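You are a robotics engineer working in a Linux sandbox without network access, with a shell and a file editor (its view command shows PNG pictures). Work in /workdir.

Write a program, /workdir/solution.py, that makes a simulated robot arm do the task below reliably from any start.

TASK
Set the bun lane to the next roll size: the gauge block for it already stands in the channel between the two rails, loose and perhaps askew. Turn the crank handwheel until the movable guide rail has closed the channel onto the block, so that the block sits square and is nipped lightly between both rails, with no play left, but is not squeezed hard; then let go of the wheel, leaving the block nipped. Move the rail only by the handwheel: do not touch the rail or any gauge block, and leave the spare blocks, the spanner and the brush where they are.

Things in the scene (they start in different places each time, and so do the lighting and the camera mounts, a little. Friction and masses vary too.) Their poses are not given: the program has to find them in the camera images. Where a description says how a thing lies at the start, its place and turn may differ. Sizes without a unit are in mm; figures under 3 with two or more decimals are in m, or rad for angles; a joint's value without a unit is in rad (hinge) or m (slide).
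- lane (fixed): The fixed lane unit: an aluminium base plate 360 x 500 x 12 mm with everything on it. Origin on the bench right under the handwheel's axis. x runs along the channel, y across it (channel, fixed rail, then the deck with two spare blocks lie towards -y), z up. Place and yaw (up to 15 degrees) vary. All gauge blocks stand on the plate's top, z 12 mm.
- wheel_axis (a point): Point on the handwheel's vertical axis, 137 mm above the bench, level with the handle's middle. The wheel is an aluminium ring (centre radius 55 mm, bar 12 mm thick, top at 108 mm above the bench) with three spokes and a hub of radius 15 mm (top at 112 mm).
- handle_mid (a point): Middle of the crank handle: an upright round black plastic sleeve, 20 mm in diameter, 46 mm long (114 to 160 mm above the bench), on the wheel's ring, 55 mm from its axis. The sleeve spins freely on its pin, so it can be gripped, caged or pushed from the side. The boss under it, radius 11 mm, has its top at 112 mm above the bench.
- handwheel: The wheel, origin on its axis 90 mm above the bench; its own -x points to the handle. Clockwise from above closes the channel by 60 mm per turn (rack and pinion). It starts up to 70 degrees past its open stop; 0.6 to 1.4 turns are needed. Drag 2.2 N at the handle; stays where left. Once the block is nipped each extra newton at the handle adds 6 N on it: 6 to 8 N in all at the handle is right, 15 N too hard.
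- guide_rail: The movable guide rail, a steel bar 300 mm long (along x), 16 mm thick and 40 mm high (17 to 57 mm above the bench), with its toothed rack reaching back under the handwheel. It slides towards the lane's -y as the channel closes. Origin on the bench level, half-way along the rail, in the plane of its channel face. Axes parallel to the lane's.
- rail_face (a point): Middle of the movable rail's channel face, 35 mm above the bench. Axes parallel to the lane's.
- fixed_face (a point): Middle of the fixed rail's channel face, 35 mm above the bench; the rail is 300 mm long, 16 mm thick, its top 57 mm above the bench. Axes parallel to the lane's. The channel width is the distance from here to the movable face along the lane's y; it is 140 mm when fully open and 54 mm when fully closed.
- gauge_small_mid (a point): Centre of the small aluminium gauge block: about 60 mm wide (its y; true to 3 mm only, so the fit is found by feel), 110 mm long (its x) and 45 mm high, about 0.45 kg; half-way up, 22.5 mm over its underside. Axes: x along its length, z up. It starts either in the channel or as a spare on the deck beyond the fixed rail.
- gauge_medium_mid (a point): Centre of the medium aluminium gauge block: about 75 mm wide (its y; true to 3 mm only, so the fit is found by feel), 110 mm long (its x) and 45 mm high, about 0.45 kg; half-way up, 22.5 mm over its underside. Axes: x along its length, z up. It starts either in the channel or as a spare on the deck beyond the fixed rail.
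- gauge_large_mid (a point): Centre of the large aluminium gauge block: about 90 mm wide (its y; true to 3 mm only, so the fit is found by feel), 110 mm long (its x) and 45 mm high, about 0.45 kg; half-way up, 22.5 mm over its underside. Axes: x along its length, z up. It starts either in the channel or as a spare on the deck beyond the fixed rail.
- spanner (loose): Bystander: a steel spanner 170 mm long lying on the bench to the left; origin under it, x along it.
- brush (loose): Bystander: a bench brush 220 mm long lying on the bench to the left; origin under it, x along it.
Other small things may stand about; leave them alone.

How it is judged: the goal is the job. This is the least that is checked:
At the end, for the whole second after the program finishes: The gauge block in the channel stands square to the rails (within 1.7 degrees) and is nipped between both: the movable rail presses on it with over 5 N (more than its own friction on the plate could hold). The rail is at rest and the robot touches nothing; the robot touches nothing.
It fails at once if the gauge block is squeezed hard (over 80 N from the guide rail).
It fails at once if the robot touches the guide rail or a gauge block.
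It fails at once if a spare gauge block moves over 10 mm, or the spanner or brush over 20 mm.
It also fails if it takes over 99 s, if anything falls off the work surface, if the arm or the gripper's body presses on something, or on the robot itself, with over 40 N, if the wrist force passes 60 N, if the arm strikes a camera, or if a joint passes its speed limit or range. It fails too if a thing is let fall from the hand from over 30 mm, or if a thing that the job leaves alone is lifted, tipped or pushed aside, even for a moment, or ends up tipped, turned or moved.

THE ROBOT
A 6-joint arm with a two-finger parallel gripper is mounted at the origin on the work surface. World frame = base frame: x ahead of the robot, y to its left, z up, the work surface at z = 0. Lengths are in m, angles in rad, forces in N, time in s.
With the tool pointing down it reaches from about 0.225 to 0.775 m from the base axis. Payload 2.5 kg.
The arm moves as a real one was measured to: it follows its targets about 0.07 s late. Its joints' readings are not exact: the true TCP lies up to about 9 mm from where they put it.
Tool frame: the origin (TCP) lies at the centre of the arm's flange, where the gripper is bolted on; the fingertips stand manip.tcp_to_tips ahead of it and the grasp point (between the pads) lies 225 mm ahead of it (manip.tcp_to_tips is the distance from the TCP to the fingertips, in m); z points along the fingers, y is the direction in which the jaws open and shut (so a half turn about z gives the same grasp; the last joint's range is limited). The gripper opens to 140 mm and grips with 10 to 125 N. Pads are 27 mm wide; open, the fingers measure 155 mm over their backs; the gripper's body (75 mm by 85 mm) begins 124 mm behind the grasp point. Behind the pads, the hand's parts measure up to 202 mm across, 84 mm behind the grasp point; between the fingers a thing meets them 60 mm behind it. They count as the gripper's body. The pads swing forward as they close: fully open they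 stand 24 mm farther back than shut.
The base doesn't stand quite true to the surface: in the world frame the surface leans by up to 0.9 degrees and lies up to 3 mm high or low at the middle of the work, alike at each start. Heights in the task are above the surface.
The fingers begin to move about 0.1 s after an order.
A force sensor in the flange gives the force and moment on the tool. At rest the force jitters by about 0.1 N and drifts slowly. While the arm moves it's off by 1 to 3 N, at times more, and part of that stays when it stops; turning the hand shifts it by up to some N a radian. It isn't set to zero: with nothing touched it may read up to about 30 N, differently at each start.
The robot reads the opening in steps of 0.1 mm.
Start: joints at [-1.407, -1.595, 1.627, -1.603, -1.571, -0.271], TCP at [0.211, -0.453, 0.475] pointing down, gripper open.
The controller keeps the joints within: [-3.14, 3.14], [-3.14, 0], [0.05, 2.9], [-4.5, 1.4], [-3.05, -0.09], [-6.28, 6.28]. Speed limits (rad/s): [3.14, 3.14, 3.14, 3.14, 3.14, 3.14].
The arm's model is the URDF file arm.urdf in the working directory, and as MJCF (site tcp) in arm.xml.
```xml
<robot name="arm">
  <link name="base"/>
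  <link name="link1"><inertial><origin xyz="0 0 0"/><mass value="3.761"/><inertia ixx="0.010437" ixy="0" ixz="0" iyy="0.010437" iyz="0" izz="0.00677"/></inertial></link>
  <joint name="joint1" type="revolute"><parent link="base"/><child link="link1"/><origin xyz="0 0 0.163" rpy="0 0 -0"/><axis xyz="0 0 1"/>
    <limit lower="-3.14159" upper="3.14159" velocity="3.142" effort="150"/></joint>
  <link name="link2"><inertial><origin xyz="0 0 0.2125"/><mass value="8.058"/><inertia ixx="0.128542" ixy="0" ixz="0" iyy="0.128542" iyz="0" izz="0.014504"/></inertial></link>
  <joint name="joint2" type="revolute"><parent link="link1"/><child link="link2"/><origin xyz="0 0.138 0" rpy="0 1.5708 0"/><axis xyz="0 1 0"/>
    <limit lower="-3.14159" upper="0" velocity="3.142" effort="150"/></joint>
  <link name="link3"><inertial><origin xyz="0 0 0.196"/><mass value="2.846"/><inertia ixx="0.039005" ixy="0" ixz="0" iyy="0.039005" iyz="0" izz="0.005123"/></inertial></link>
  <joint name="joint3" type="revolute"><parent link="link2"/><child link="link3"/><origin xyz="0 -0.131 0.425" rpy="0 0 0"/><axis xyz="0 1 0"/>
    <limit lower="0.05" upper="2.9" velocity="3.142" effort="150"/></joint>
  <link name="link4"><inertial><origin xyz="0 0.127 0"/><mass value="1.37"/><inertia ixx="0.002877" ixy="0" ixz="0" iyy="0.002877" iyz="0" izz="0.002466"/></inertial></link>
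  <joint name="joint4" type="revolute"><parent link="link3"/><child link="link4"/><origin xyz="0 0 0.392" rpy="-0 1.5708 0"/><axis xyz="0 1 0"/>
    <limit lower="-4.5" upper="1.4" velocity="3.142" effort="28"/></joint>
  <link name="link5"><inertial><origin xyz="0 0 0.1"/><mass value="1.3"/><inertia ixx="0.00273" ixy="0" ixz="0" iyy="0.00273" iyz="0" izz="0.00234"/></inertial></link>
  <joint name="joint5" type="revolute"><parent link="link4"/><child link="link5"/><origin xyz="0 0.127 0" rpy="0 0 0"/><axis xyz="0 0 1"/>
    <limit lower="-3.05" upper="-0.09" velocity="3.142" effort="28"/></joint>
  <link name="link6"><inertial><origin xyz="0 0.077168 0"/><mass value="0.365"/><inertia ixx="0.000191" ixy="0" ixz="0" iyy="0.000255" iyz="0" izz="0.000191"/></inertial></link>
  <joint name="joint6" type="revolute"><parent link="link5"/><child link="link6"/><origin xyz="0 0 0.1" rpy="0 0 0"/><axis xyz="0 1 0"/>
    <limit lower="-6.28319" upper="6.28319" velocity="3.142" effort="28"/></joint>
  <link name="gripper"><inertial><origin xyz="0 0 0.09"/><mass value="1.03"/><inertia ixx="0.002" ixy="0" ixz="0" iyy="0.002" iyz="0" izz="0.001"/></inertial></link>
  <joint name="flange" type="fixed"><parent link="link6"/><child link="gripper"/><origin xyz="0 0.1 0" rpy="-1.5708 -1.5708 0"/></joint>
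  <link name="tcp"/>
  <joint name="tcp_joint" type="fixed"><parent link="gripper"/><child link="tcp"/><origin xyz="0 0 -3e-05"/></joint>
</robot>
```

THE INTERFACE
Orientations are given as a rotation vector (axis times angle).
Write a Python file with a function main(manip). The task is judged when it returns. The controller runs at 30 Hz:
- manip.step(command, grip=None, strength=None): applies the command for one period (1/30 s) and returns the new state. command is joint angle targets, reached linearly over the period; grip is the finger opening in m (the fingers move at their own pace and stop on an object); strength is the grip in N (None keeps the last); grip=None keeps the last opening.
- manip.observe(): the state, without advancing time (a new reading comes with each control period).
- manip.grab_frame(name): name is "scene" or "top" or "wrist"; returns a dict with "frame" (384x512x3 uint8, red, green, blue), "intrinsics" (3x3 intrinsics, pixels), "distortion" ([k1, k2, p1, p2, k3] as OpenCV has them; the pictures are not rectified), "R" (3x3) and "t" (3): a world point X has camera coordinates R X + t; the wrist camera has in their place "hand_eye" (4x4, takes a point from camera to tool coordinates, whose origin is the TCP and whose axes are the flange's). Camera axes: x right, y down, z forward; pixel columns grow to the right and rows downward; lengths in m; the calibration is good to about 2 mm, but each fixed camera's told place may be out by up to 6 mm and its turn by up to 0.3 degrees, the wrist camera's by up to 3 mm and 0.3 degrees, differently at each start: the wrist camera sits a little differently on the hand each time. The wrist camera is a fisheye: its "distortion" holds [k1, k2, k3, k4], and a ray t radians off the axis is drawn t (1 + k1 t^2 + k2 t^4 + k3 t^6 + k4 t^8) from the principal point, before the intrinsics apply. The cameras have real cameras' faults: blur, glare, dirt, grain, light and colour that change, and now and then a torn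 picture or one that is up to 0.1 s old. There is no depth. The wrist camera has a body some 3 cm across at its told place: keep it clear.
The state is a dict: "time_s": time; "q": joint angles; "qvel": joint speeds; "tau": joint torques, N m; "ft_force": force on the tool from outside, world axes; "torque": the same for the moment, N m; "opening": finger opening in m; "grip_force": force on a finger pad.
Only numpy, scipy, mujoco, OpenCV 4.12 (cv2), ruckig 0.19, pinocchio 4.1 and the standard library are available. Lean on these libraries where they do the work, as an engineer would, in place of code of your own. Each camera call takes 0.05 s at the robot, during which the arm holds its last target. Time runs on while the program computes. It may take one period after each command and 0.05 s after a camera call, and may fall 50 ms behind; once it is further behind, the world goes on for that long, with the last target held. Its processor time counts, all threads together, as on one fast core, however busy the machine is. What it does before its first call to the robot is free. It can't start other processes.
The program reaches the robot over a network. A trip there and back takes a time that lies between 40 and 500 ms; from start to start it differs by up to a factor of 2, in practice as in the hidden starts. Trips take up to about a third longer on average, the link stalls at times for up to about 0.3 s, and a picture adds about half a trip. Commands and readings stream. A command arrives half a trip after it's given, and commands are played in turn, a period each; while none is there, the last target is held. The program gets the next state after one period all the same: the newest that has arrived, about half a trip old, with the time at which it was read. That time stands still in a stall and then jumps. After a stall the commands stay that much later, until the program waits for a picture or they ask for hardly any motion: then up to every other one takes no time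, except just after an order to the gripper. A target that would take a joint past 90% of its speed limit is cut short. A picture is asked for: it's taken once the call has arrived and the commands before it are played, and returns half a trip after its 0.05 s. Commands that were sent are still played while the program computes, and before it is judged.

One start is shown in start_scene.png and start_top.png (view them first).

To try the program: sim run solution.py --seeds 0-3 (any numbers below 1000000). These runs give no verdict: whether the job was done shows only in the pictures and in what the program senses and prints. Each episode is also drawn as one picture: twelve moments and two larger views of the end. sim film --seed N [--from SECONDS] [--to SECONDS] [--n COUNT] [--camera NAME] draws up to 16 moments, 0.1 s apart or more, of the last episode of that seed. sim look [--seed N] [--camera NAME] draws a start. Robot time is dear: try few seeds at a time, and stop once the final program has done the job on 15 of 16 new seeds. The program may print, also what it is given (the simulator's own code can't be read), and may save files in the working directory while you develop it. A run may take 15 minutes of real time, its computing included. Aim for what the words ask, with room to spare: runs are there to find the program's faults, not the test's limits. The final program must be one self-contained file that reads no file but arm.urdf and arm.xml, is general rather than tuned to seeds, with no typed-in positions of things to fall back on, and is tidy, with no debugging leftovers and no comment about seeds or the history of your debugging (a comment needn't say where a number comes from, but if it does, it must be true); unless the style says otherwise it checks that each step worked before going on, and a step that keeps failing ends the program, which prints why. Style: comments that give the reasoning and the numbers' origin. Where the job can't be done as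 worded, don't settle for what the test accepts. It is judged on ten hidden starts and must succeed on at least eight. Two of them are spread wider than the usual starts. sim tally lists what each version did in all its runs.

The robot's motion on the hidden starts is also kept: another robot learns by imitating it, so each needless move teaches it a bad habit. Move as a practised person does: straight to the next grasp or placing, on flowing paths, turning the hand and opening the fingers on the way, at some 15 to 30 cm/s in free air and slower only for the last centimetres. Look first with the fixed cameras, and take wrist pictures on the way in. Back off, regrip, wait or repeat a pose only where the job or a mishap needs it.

View /workdir/start_scene.png

View /workdir/start_top.png

```bash
cd /workdir; ls -la; cat arm.xml; sim --help; nproc; python -V
```

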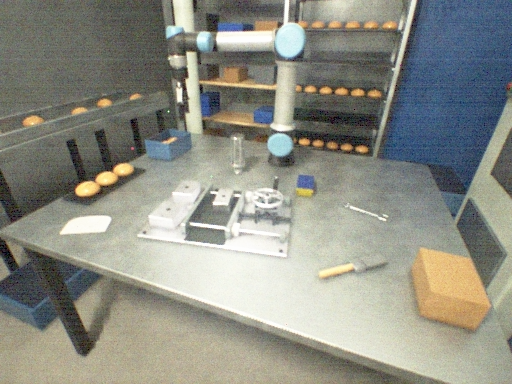

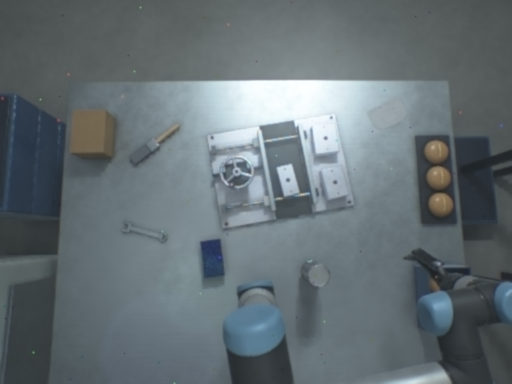

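```text
total 580
drwxr-xr-x  3 agent agent   4096 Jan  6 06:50 .
drwxr-xr-x 23 root  root    4096 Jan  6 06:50 ..
-rw-r--r--  1 agent agent   2853 Jan  1  1970 arm.urdf
-rw-r--r--  1 agent agent   1909 Jan  1  1970 arm.xml
drwxr-xr-x  2 agent agent   4096 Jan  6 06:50 pics
-rw-r--r--  1 agent agent 389680 Jan  1  1970 start_scene.png
-rw-r--r--  1 agent agent 178392 Jan  1  1970 start_top.png
<mujoco model="arm">
  <compiler angle="radian" eulerseq="XYZ"/>
  <worldbody>
    <body name="link1" pos="0 0 0.163" euler="0 0 -0">
      <joint name="joint1" axis="0 0 1" range="-3.14159 3.14159" armature="2.92"/>
      <inertial pos="0 0 0" mass="3.761" fullinertia="0.010437 0.010437 0.00677 0 0 0"/>
      <body name="link2" pos="0 0.138 0" euler="0 1.5708 0">
        <joint name="joint2" axis="0 1 0" range="-3.14159 0" armature="2.93"/>
        <inertial pos="0 0 0.2125" mass="8.058" fullinertia="0.128542 0.128542 0.014504 0 0 0"/>
        <body name="link3" pos="0 -0.131 0.425" euler="0 0 0">
          <joint name="joint3" axis="0 1 0" range="0.05 2.9" armature="2.59"/>
          <inertial pos="0 0 0.196" mass="2.846" fullinertia="0.039005 0.039005 0.005123 0 0 0"/>
          <body name="link4" pos="0 0 0.392" euler="-0 1.5708 0">
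            <joint name="joint4" axis="0 1 0" range="-4.5 1.4" armature="0.304"/>
            <inertial pos="0 0.127 0" mass="1.37" fullinertia="0.002877 0.002877 0.002466 0 0 0"/>
            <body name="link5" pos="0 0.127 0" euler="0 0 0">
              <joint name="joint5" axis="0 0 1" range="-3.05 -0.09" armature="0.299"/>
              <inertial pos="0 0 0.1" mass="1.3" fullinertia="0.00273 0.00273 0.00234 0 0 0"/>
              <body name="link6" pos="0 0 0.1" euler="0 0 0">
                <joint name="joint6" axis="0 1 0" range="-6.28319 6.28319" armature="0.292"/>
                <inertial pos="0 0.077168 0" mass="0.365" fullinertia="0.000191 0.000255 0.000191 0 0 0"/>
                <body name="gripper" pos="0 0.1 0" euler="-1.5708 -1.5708 0">
                  <inertial pos="0 0 0.090" mass="1.03" diaginertia="0.002 0.002 0.001"/>
                  <site name="tcp" pos="0 0 -3e-05"/>
                </body>
              </body>
            </body>
          </body>
        </body>
      </body>
    </body>
  </worldbody>
</mujoco>usage: sim [-h] {run,look,film,tally} ...

positional arguments:
  {run,look,film,tally}

options:
  -h, --help            show this help message and exit
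4
Python 3.13.15
```

```bash
cd /workdir; for c in run look film tally; do sim $c --help; done; ls pics; sim look --seed 1; sim look --seed 1 --camera wrist; ls pics
```

```bash
cd /workdir; python -c "
import cv2
a=cv2.imread('start_top.png');print(a.shape)
b=cv2.imread('start_scene.png');print(b.shape)
cv2.imwrite('/tmp/a.png',np.vstack([cv2.resize(a[100:245,180:380],None,fx=5,fy=5,interpolation=cv2.INTER_CUBIC),cv2.resize(b[150:270,120:320],None,fx=5,fy=5,interpolation=cv2.INTER_CUBIC)])) if (np:=__import__('numpy')) else 0
"
```

View /tmp/a.png

```text
usage: sim run [-h] [--seeds SEEDS] [--film] program

positional arguments:
  program

options:
  -h, --help     show this help message and exit
  --seeds SEEDS
  --film
usage: sim look [-h] [--seed SEED] [--camera CAMERA]

options:
  -h, --help       show this help message and exit
  --seed SEED
  --camera CAMERA
usage: sim film [-h] [--seed SEED] [--from START] [--to STOP] [--n N]
                [--camera CAMERA]

options:
  -h, --help       show this help message and exit
  --seed SEED
  --from START
  --to STOP
  --n N
  --camera CAMERA
usage: sim tally [-h] [program]

positional arguments:
  program

options:
  -h, --help  show this help message and exit
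picture: /workdir/pics/look_1.png
picture: /workdir/pics/look_2.png
look_1.png
look_2.png
```

```text
(384, 512, 3)
(384, 512, 3)
```

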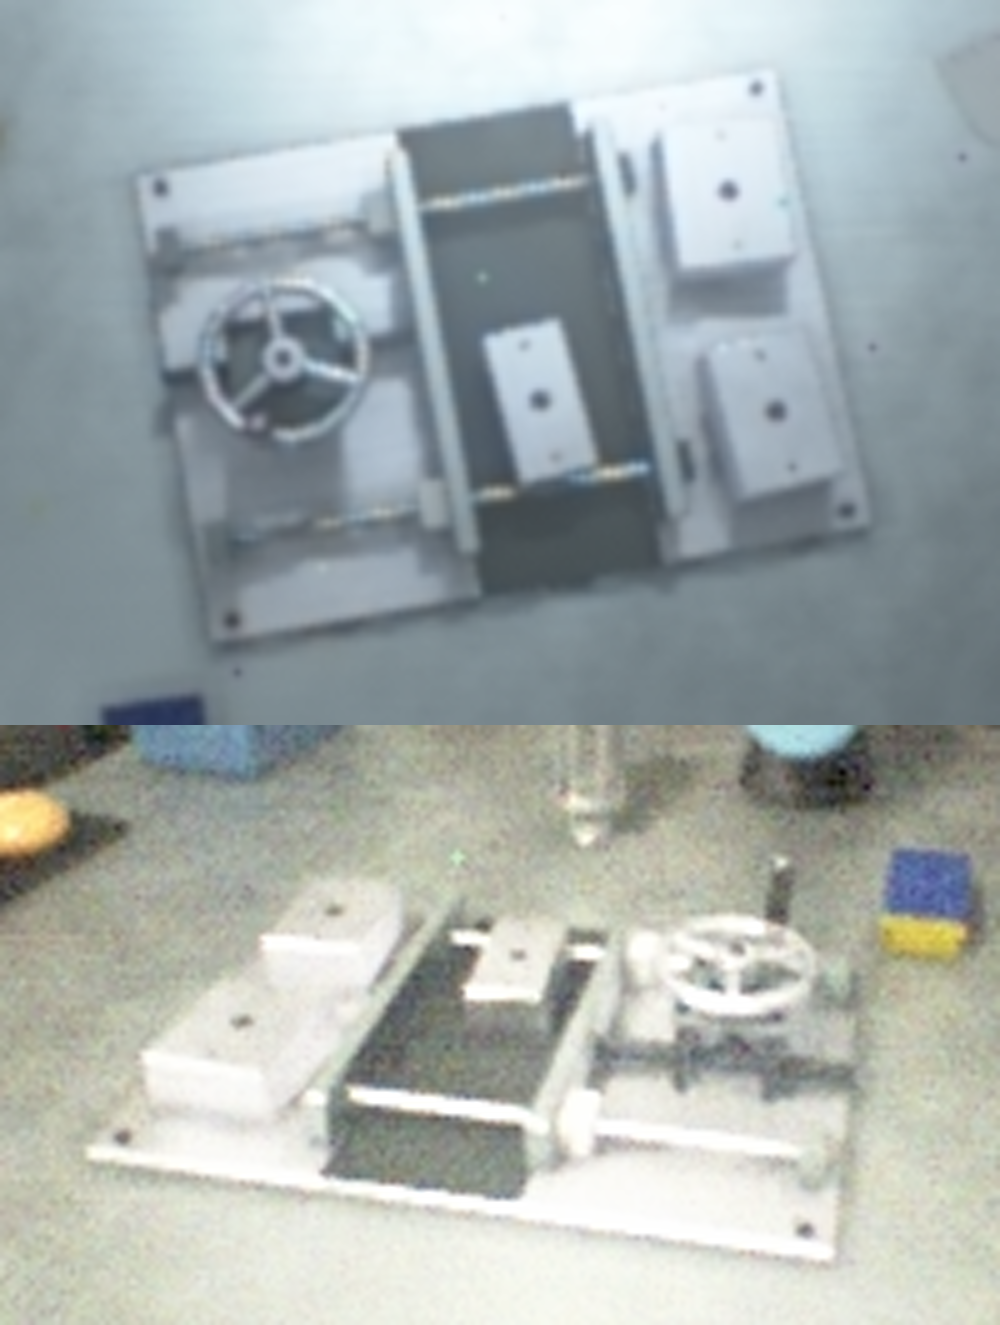

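View /workdir/pics/look_1.png

View /workdir/pics/look_2.png

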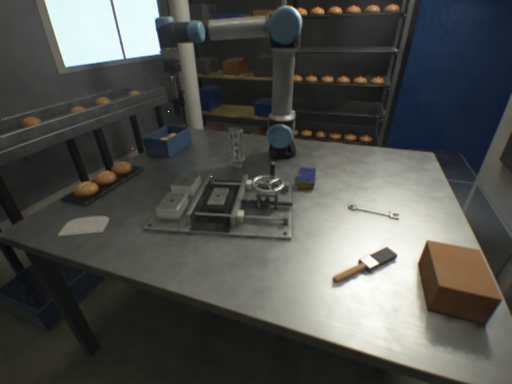

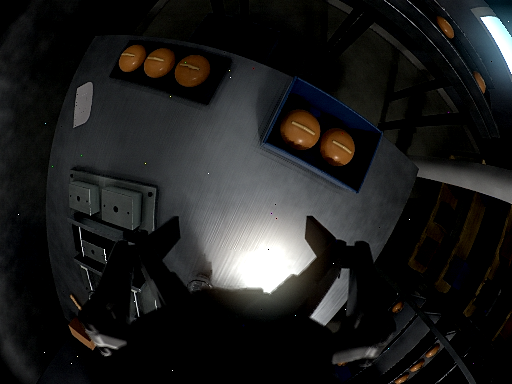

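```bash
mkdir -p /workdir/dev/data; cd /workdir; cat > dev/collect.py <<'E'
import pickle, time, os, numpy as np
def main(manip):
    s=manip.observe()
    d={'state':s,'fr':{}}
    print([a for a in dir(manip) if not a.startswith('_')], manip.tcp_to_tips, os.getcwd())
    for n in ('top','scene','top','scene','top','scene','wrist'):
        t=manip.observe()['time_s']
        f=manip.grab_frame(n); d['fr'].setdefault(n,[]).append(f)
        print(n,t,manip.observe()['time_s'])
    print(s)
    for n in d['fr']: print(n,{k:np.round(v,4).tolist() for k,v in d['fr'][n][0].items() if k!='frame'})
    k=len(os.listdir('/workdir/dev/data'))
    pickle.dump(d,open('/workdir/dev/data/s_%d.pkl'%int(abs(d['fr']['top'][0]['t'][0])*1e7),'wb'))
    print('ID',int(abs(d['fr']['top'][0]['t'][0])*1e7))
E
time sim run dev/collect.py --seeds 0-1; ls dev/data pics
```

```text
seed 0: ran (2.8 s)
  peaks (forces smoothed over 0.04 s; joint_speed as a share of its limit): {'wrist_N': 0.03, 'joint_speed': 0.0}
  printed:
    ['Unreachable', 'grab_frame', 'observe', 'step', 'tcp_to_tips'] 0.2439 /workdir
    top 0.0 0.1667
    scene 0.1667 0.375
    top 0.375 0.5917
    scene 0.5917 0.8167
    top 0.8167 1.025
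    scene 1.025 1.2333
    wrist 1.2333 1.45
    {'time_s': 0.0, 'q': array([-1.407324, -1.594512,  1.62726 , -1.603488, -1.5708  , -0.27138 ]), 'qvel': array([ 1.27858851e-05, -4.40121427e-04, -7.57290570e-04, -2.21302506e-04,
           -4.50757997e-04, -1.02334348e-04]), 'tau': array([-1.74155651e-01, -2.30699291e+01, -2.36547961e+01, -2.60122855e+00,
           -2.59121265e-02,  2.09882931e-03]), 'ft_force': array([  3.64884349,   6.86062665, -11.48182432]), 'torque': array([ 0.2114073 , -0.01632856,  0.05807952]), 'grip_force': 0.0, 'opening': 0.139977}
    top {'intrinsics': [[340.704, 0.0, 255.5], [0.0, 340.704, 191.5], [0.0, 0.0, 1.0]], 'distortion': [-0.05, 0.06, 0.0, 0.0, 0.0], 'R': [[0.0109, -0.9999, 0.006], [-0.9834, -0.0118, -0.1811], [0.1811, -0.0039, -0.9835]], 't': [0.0247, 0.5145, 1.1664]}
    scene {'intrinsics': [[270.992, 0.0, 253.124], [0.0, 270.256, 185.908], [0.0, 0.0, 1.0]], 'distortion': [0.057, -0.05, 0.0, 0.0, 0.0], 'R': [[-0.3169, 0.9484, -0.0016], [0.4701, 0.1556, -0.8688], [-0.8238, -0.2761, -0.4951]], 't': [0.1326, -0.1539, 1.4794]}
    wrist {'intrinsics': [[196.928, 0.0, 250.2392], [0.0, 196.9472, 201.9608], [0.0, 0.0, 1.0]], 'distortion': [-0.0232, 0.0018, -0.0002, -0.0006], 'hand_eye': [[0.0004, -0.9777, -0.2101, 0.0709], [1.0, 0.0004, -0.0001, 0.0072], [0.0001, -0.2101, 0.9777, 0.0204], [0.0, 0.0, 0.0, 1.0]]}
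    ID 246591
seed 1: ran (2.32 s)
  peaks (forces smoothed over 0.04 s; joint_speed as a share of its limit): {'wrist_N': 0.03, 'joint_speed': 0.0}
  printed:
    ['Unreachable', 'grab_frame', 'observe', 'step', 'tcp_to_tips'] 0.2439 /workdir
    top 0.0 0.1083
    scene 0.1083 0.2583
    top 0.2583 0.4083
    scene 0.4083 0.5583
    top 0.5583 0.6917
    scene 0.6917 0.85
    wrist 0.85 0.9917
    {'time_s': 0.0, 'q': array([-1.407288, -1.594488,  1.627212, -1.603524, -1.570788, -0.271284]), 'qvel': array([-4.93763322e-04, -8.30395645e-05, -6.49252356e-04,  5.30758730e-05,
            9.58810329e-04,  5.36814424e-04]), 'tau': array([-1.73005666e-01, -2.30768831e+01, -2.36521715e+01, -2.60044101e+00,
           -2.00520586e-02,  4.91597818e-03]), 'ft_force': array([ 0.97954264, -6.64913074, -2.96367638]), 'torque': array([0.01923108, 0.00588324, 0.00267478]), 'grip_force': 0.0, 'opening': 0.139977}
    top {'intrinsics': [[340.704, 0.0, 255.5], [0.0, 340.704, 191.5], [0.0, 0.0, 1.0]], 'distortion': [-0.05, 0.06, 0.0, 0.0, 0.0], 'R': [[0.0137, -0.9994, 0.0323], [-0.9824, -0.0195, -0.1857], [0.1862, -0.0291, -0.9821]], 't': [0.0124, 0.5169, 1.1468]}
    scene {'intrinsics': [[270.992, 0.0, 253.124], [0.0, 270.256, 185.908], [0.0, 0.0, 1.0]], 'distortion': [0.057, -0.05, 0.0, 0.0, 0.0], 'R': [[-0.34, 0.94, -0.0279], [0.4939, 0.1532, -0.8559], [-0.8003, -0.3048, -0.5164]], 't': [0.1568, -0.1879, 1.4633]}
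    wrist {'intrinsics': [[196.928, 0.0, 250.2392], [0.0, 196.9472, 201.9608], [0.0, 0.0, 1.0]], 'distortion': [-0.0232, 0.0018, -0.0002, -0.0006], 'hand_eye': [[0.0004, -0.9777, -0.2101, 0.0709], [1.0, 0.0004, -0.0001, 0.0072], [0.0001, -0.2101, 0.9777, 0.0204], [0.0, 0.0, 0.0, 1.0]]}
    ID 124311
2 run
dev/data:
s_124311.pkl
s_246591.pkl

pics:
look_1.png
look_2.png

real	0m19.984s
user	0m0.045s
sys	0m0.072s
```

```bash
cd /workdir; sed -i "/print(\[a for/d;/print(n,t/d;/print(s)/d;/for n in d\['fr'\]: print/d;s/'top','scene','top','scene','top','scene','wrist'/'top','scene','top','scene'/" dev/collect.py
sim run dev/collect.py --seeds 2-19 | grep -E "seed|ID" > dev/ids.txt
python - <<'E'
import re,os
t=open('dev/ids.txt').read()
for s,i in re.findall(r'seed (\d+).*?ID (\d+)',t,re.S)+[('0','246591'),('1','124311')]:
    os.rename(f'dev/data/s_{i}.pkl',f'dev/data/{s}.pkl')
import pickle,cv2,numpy as np
for cam,sl in (('top',np.s_[80:260,150:400]),('scene',np.s_[120:300,90:340])):
    ims=[cv2.resize(pickle.load(open(f'dev/data/{s}.pkl','rb'))['fr'][cam][0]['frame'][sl][...,::-1],None,fx=1.6,fy=1.6,interpolation=cv2.INTER_CUBIC) for s in range(20)]
    cv2.imwrite(f'/tmp/{cam}.png',np.vstack([np.hstack(ims[i:i+4]) for i in range(0,20,4)]))
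E
```

View /tmp/top.png

View /tmp/scene.png

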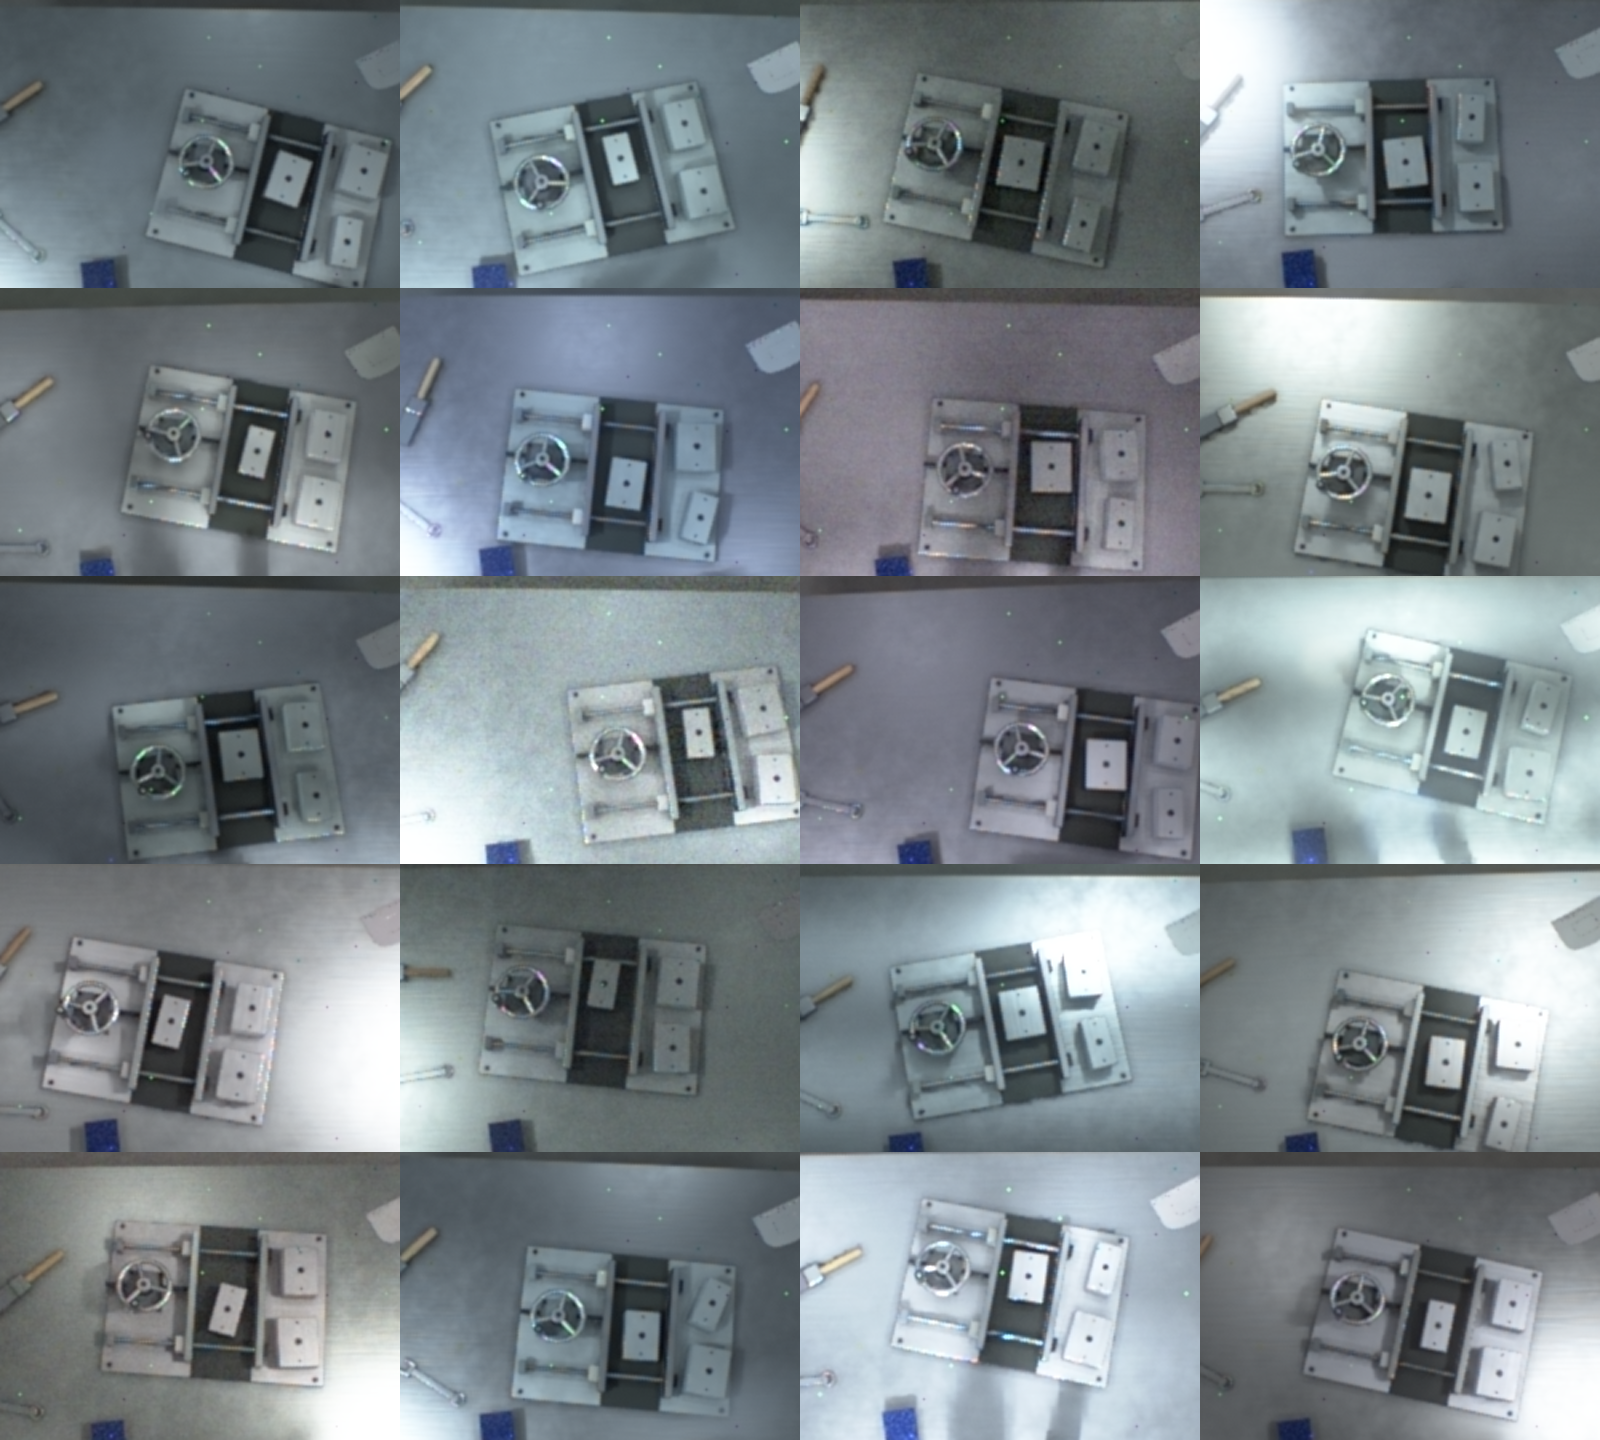

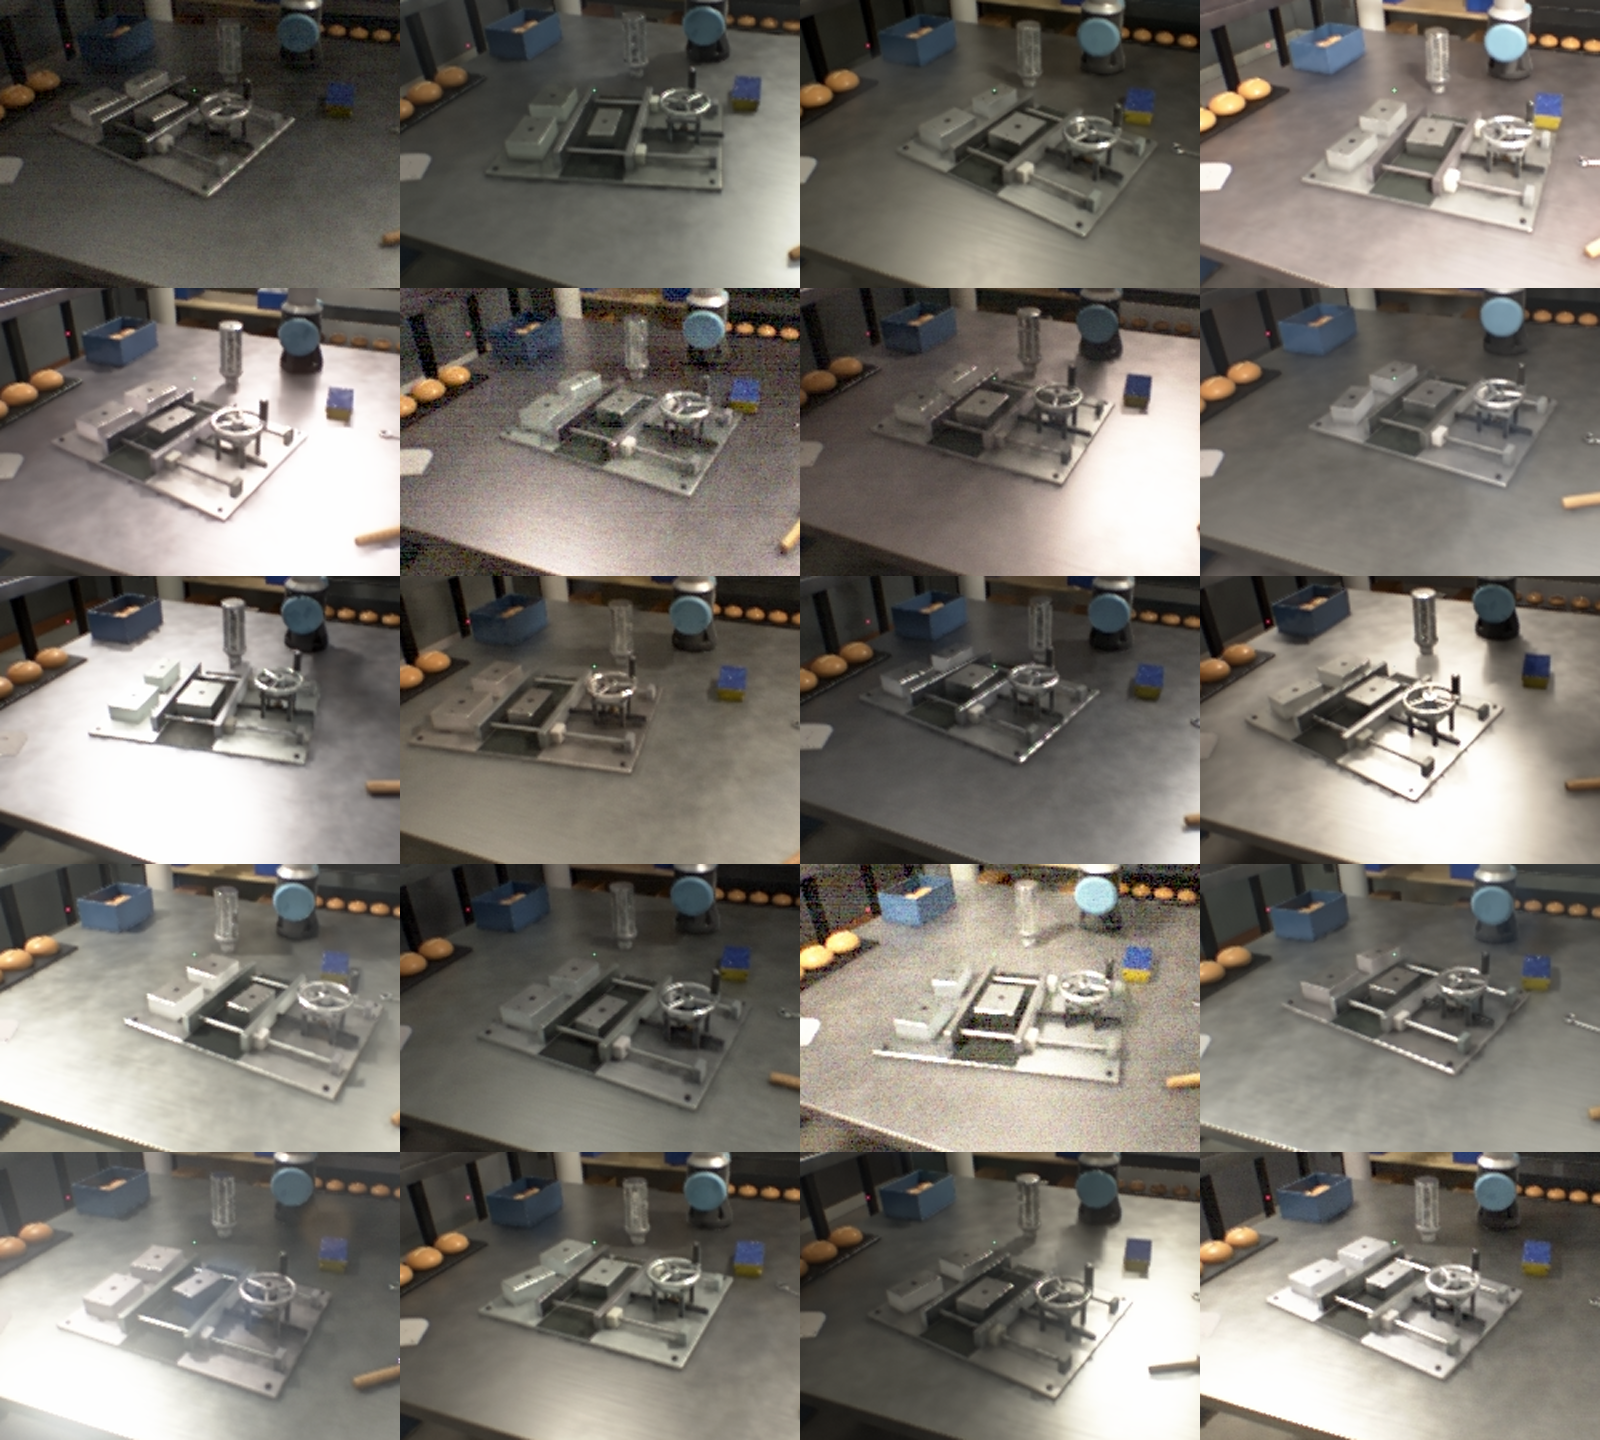

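```bash
cd /workdir; cat > dev/geo.py <<'E'
import pickle,cv2,numpy as np
from scipy.optimize import minimize
from scipy.ndimage import map_coordinates, gaussian_filter
def load(s): return pickle.load(open(f'/workdir/dev/data/{s}.pkl','rb'))
def proj(f,X):
    c=X@f['R'].T+f['t']; x=c[...,:2]/c[...,2:]; r2=(x**2).sum(-1,keepdims=True); k=f['distortion']
    x=x*(1+k[0]*r2+k[1]*r2**2); K=f['intrinsics']
    return x*[K[0,0],K[1,1]]+K[:2,2]
def rect(f,img,pose,z,xs,ys):
    X,Y=np.meshgrid(xs,ys,indexing='ij'); c,s=np.cos(pose[2]),np.sin(pose[2])
    P=np.stack([pose[0]+c*X-s*Y,pose[1]+s*X+c*Y,X*0+z],-1)
    uv=proj(f,P).astype(np.float32)
    return cv2.remap(img,uv[...,0],uv[...,1],cv2.INTER_CUBIC)
if __name__=='__main__':
    poses={}
    for s in range(20):
        d=load(s); f=d['fr']['top'][0]
        g=np.log(np.mean([x['frame'].mean(2) for x in d['fr']['top']],0)+10).astype(np.float32)
        dog=gaussian_filter(g,3)-gaussian_filter(g,1)
        best=(-9,)
        for yaw in np.radians(np.arange(-22,22.1,1)):
            xs=np.arange(.1,1,.002);ys=np.arange(-.6,.6,.002)
            r=np.clip(rect(f,dog,(0,0,yaw),.014,xs,ys),-1,.12)
            a,b=165,235
            sc=np.minimum(np.minimum(r[:-a,:-b],r[a:,b:]),np.minimum(r[a:,:-b],r[:-a,b:]))+ (r[:-a,:-b]+r[a:,b:]+r[a:,:-b]+r[:-a,b:])/4
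            i,j=np.unravel_index(sc.argmax(),sc.shape)
            if sc[i,j]>best[0]:
                c,sn=np.cos(yaw),np.sin(yaw);x,y=xs[i]+.165,ys[j]+.235
                best=(sc[i,j],c*x-sn*y,sn*x+c*y,yaw)
        def cost(p):
            c,sn=np.cos(p[2]/200),np.sin(p[2]/200)
            B=np.array([[i*p[3],j*p[4]] for i in(-1,1) for j in(-1,1)])
            P=np.c_[(B@np.array([[c,sn],[-sn,c]])+p[:2])/1000,np.full(4,.014)]
            uv=proj(f,P); return -map_coordinates(dog,uv.T[::-1],order=3).sum()
        p=minimize(cost,[best[1]*1e3,best[2]*1e3,best[3]*200,165,235],method='BFGS',options={'eps':.01}).x
        poses[s]=(p[0]/1e3,p[1]/1e3,p[2]/200); print(s,round(best[0],3),np.round(poses[s],3),p[3:].round(1))
    pickle.dump(poses,open('/workdir/dev/poses.pkl','wb'))
    out=[]
    for z in (.012,.057,.104):
        xs=np.arange(.2,-.2,-.001);ys=np.arange(.27,-.27,-.001)
        m=0
        for s in range(20):
            d=load(s); f=d['fr']['top'][0]
            r=rect(f,f['frame'].astype(np.float32).mean(2),poses[s],z,xs,ys); m=m+r/r.mean()
        im=cv2.cvtColor(np.clip(m/20*150,0,255).astype(np.uint8),cv2.COLOR_GRAY2BGR)
        im=cv2.resize(im,None,fx=1.5,fy=1.5)
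        for k in range(-250,251,50):
            cv2.putText(im,str(k),(int((270-k)*1.5)-10,12),0,.4,(0,0,255)); cv2.line(im,(int((270-k)*1.5),14),(int((270-k)*1.5),25),(0,0,255))
            cv2.putText(im,str(k),(0,int((200-k)*1.5)+4),0,.4,(0,0,255))
        out.append(im)
    cv2.imwrite('/tmp/a.png',np.vstack(out))
E
python dev/geo.py
```

View /tmp/a.png

```text
0 0.24 [ 0.466 -0.413 -0.118] [161.4 224.8]
1 0.21 [ 0.501 -0.461 -0.351] [157.9 240. ]
2 0.194 [ 0.484 -0.367 -0.072] [167.4 241. ]
3 0.238 [ 0.467 -0.454 -0.295] [166.5 237.1]
4 0.24 [ 0.401 -0.372 -0.037] [165.5 233.5]
5 0.24 [ 0.46  -0.396 -0.107] [165.1 239.3]
6 0.24 [ 0.477 -0.339 -0.168] [164.  236.3]
7 0.239 [ 0.439 -0.389 -0.072] [180.1 243.1]
8 0.24 [ 0.456 -0.477 -0.337] [164.3 236. ]
9 0.24 [ 0.5   -0.444 -0.302] [164.4 229.9]
10 0.24 [ 0.468 -0.41  -0.142] [164.9 235. ]
11 0.194 [ 0.499 -0.35  -0.327] [169.4 239.3]
12 0.194 [0.528 0.243 0.049] [166.8 231.8]
13 0.191 [ 0.595 -0.015 -0.12 ] [165.9 230.6]
14 0.24 [ 0.785 -0.355  0.004] [170.4 235.1]
15 0.24 [ 0.729 -0.478 -0.28 ] [165.1 236.4]
16 0.235 [ 0.564 -0.375 -0.081] [162.8 239. ]
17 0.23 [ 0.468 -0.398 -0.134] [156.7 225.6]
18 0.24 [ 0.576 -0.373 -0.11 ] [163.3 237. ]
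19 0.24 [ 0.494 -0.412 -0.208] [172.1 238.2]
```

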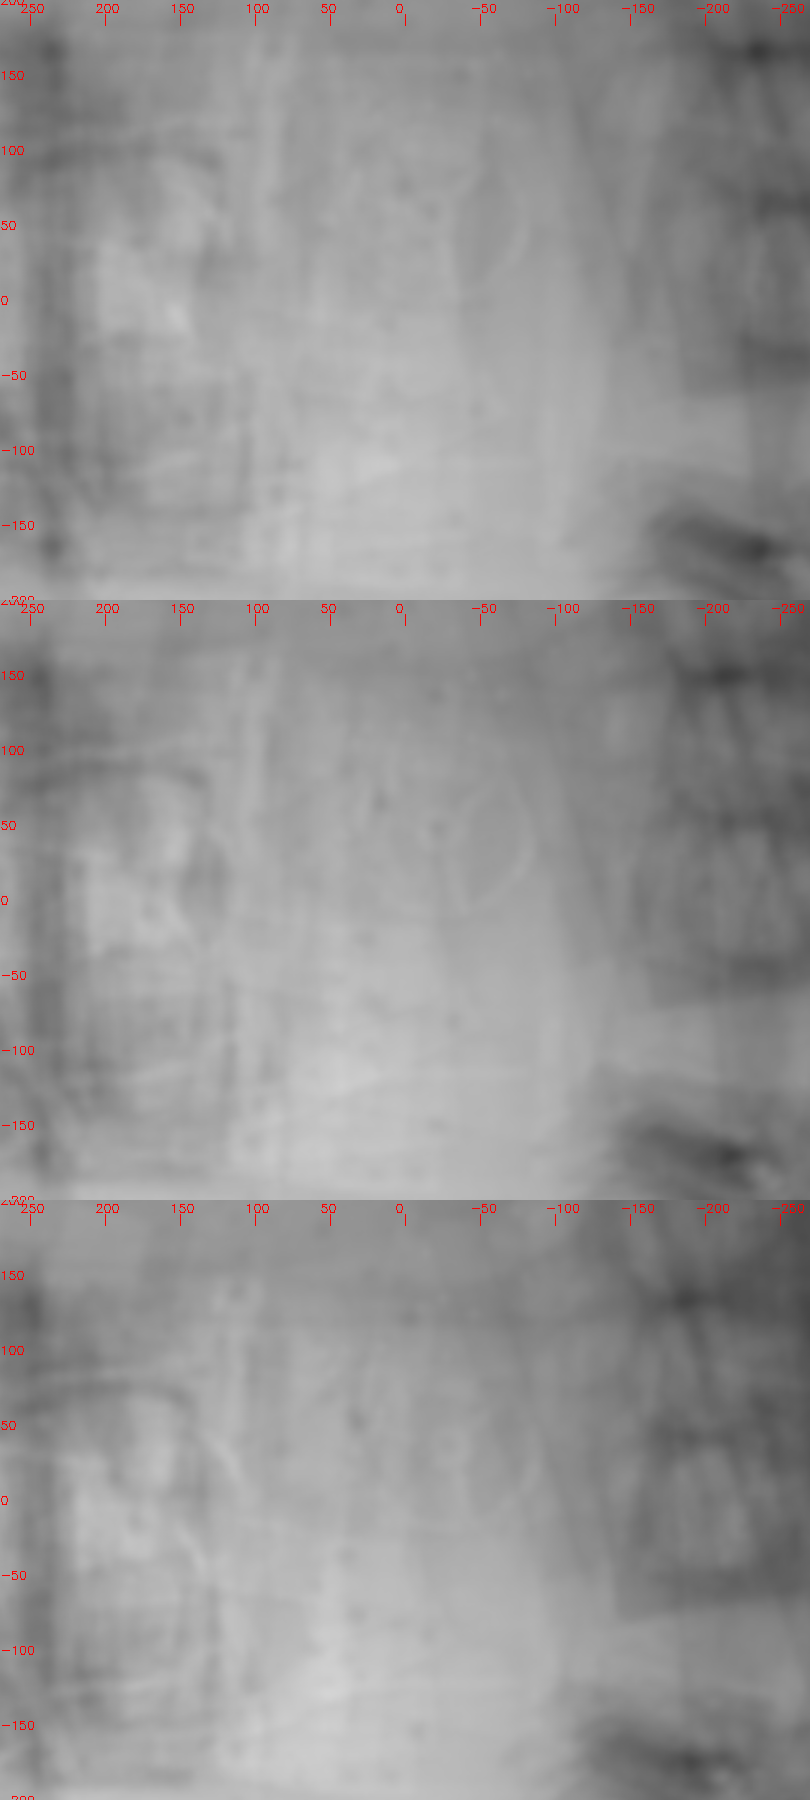

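```bash
cd /workdir; python - <<'E'
s=open('dev/geo.py').read()
s=s.replace("xs=np.arange(.1,1,.002);ys=np.arange(-.6,.6,.002)","xs=np.arange(.15,.95,.002);ys=np.arange(-.5,.45,.002)")
s=s.replace("            i,j=np.unravel","""            G=cv2.blur(rect(f,g,(0,0,yaw),.014,xs,ys),(15,170))
            H=np.minimum(np.roll(G,40,1),np.roll(G,-40,1))-np.maximum(np.roll(G,15,1),np.roll(G,-15,1))
            H=cv2.dilate(H,np.ones((1,41),np.uint8))
            sc=sc*np.clip(H[82:-83,125:-110],0,1)
            i,j=np.unravel""").replace("i*p[3],j*p[4]","i*p[3],j*p[4]")
open('dev/geo.py','w').write(s)
E
python dev/geo.py
```

View /tmp/a.png

```text
0 0.039 [ 0.505 -0.203 -0.247] [165.2 230.3]
1 0.03 [ 0.538 -0.087  0.222] [164.1 240.8]
2 0.052 [ 0.543 -0.028 -0.206] [165.5 230.4]
3 0.045 [ 0.555 -0.026  0.043] [165.4 230.7]
4 0.046 [ 0.558 -0.158 -0.215] [164.  241.1]
5 0.019 [ 0.496 -0.078  0.009] [161.2 234.2]
6 0.037 [ 0.506 -0.129 -0.059] [165.2 230.1]
7 0.026 [ 0.474 -0.057 -0.135] [164.7 229.4]
8 0.061 [ 0.491 -0.103  0.143] [165.2 230.5]
9 0.024 [ 0.351 -0.239  0.029] [171.6 238.1]
10 0.02 [ 0.465 -0.227 -0.174] [164.  232.5]
11 0.016 [ 0.566 -0.148 -0.235] [165.2 229.9]
12 0.054 [ 0.54   0.056 -0.161] [164.9 229.2]
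13 0.078 [ 0.595 -0.015 -0.12 ] [165.9 230.6]
14 0.014 [ 0.325  0.219 -0.008] [162.5 243.9]
15 0.024 [ 0.483 -0.105 -0.227] [165.5 230.3]
16 0.067 [ 0.6   -0.058 -0.076] [165.4 230.1]
17 0.015 [ 0.394 -0.116  0.368] [160.8 232.1]
18 0.036 [ 0.413 -0.047 -0.234] [167.1 232.1]
19 0.018 [ 0.561 -0.102 -0.217] [164.8 229.3]
```

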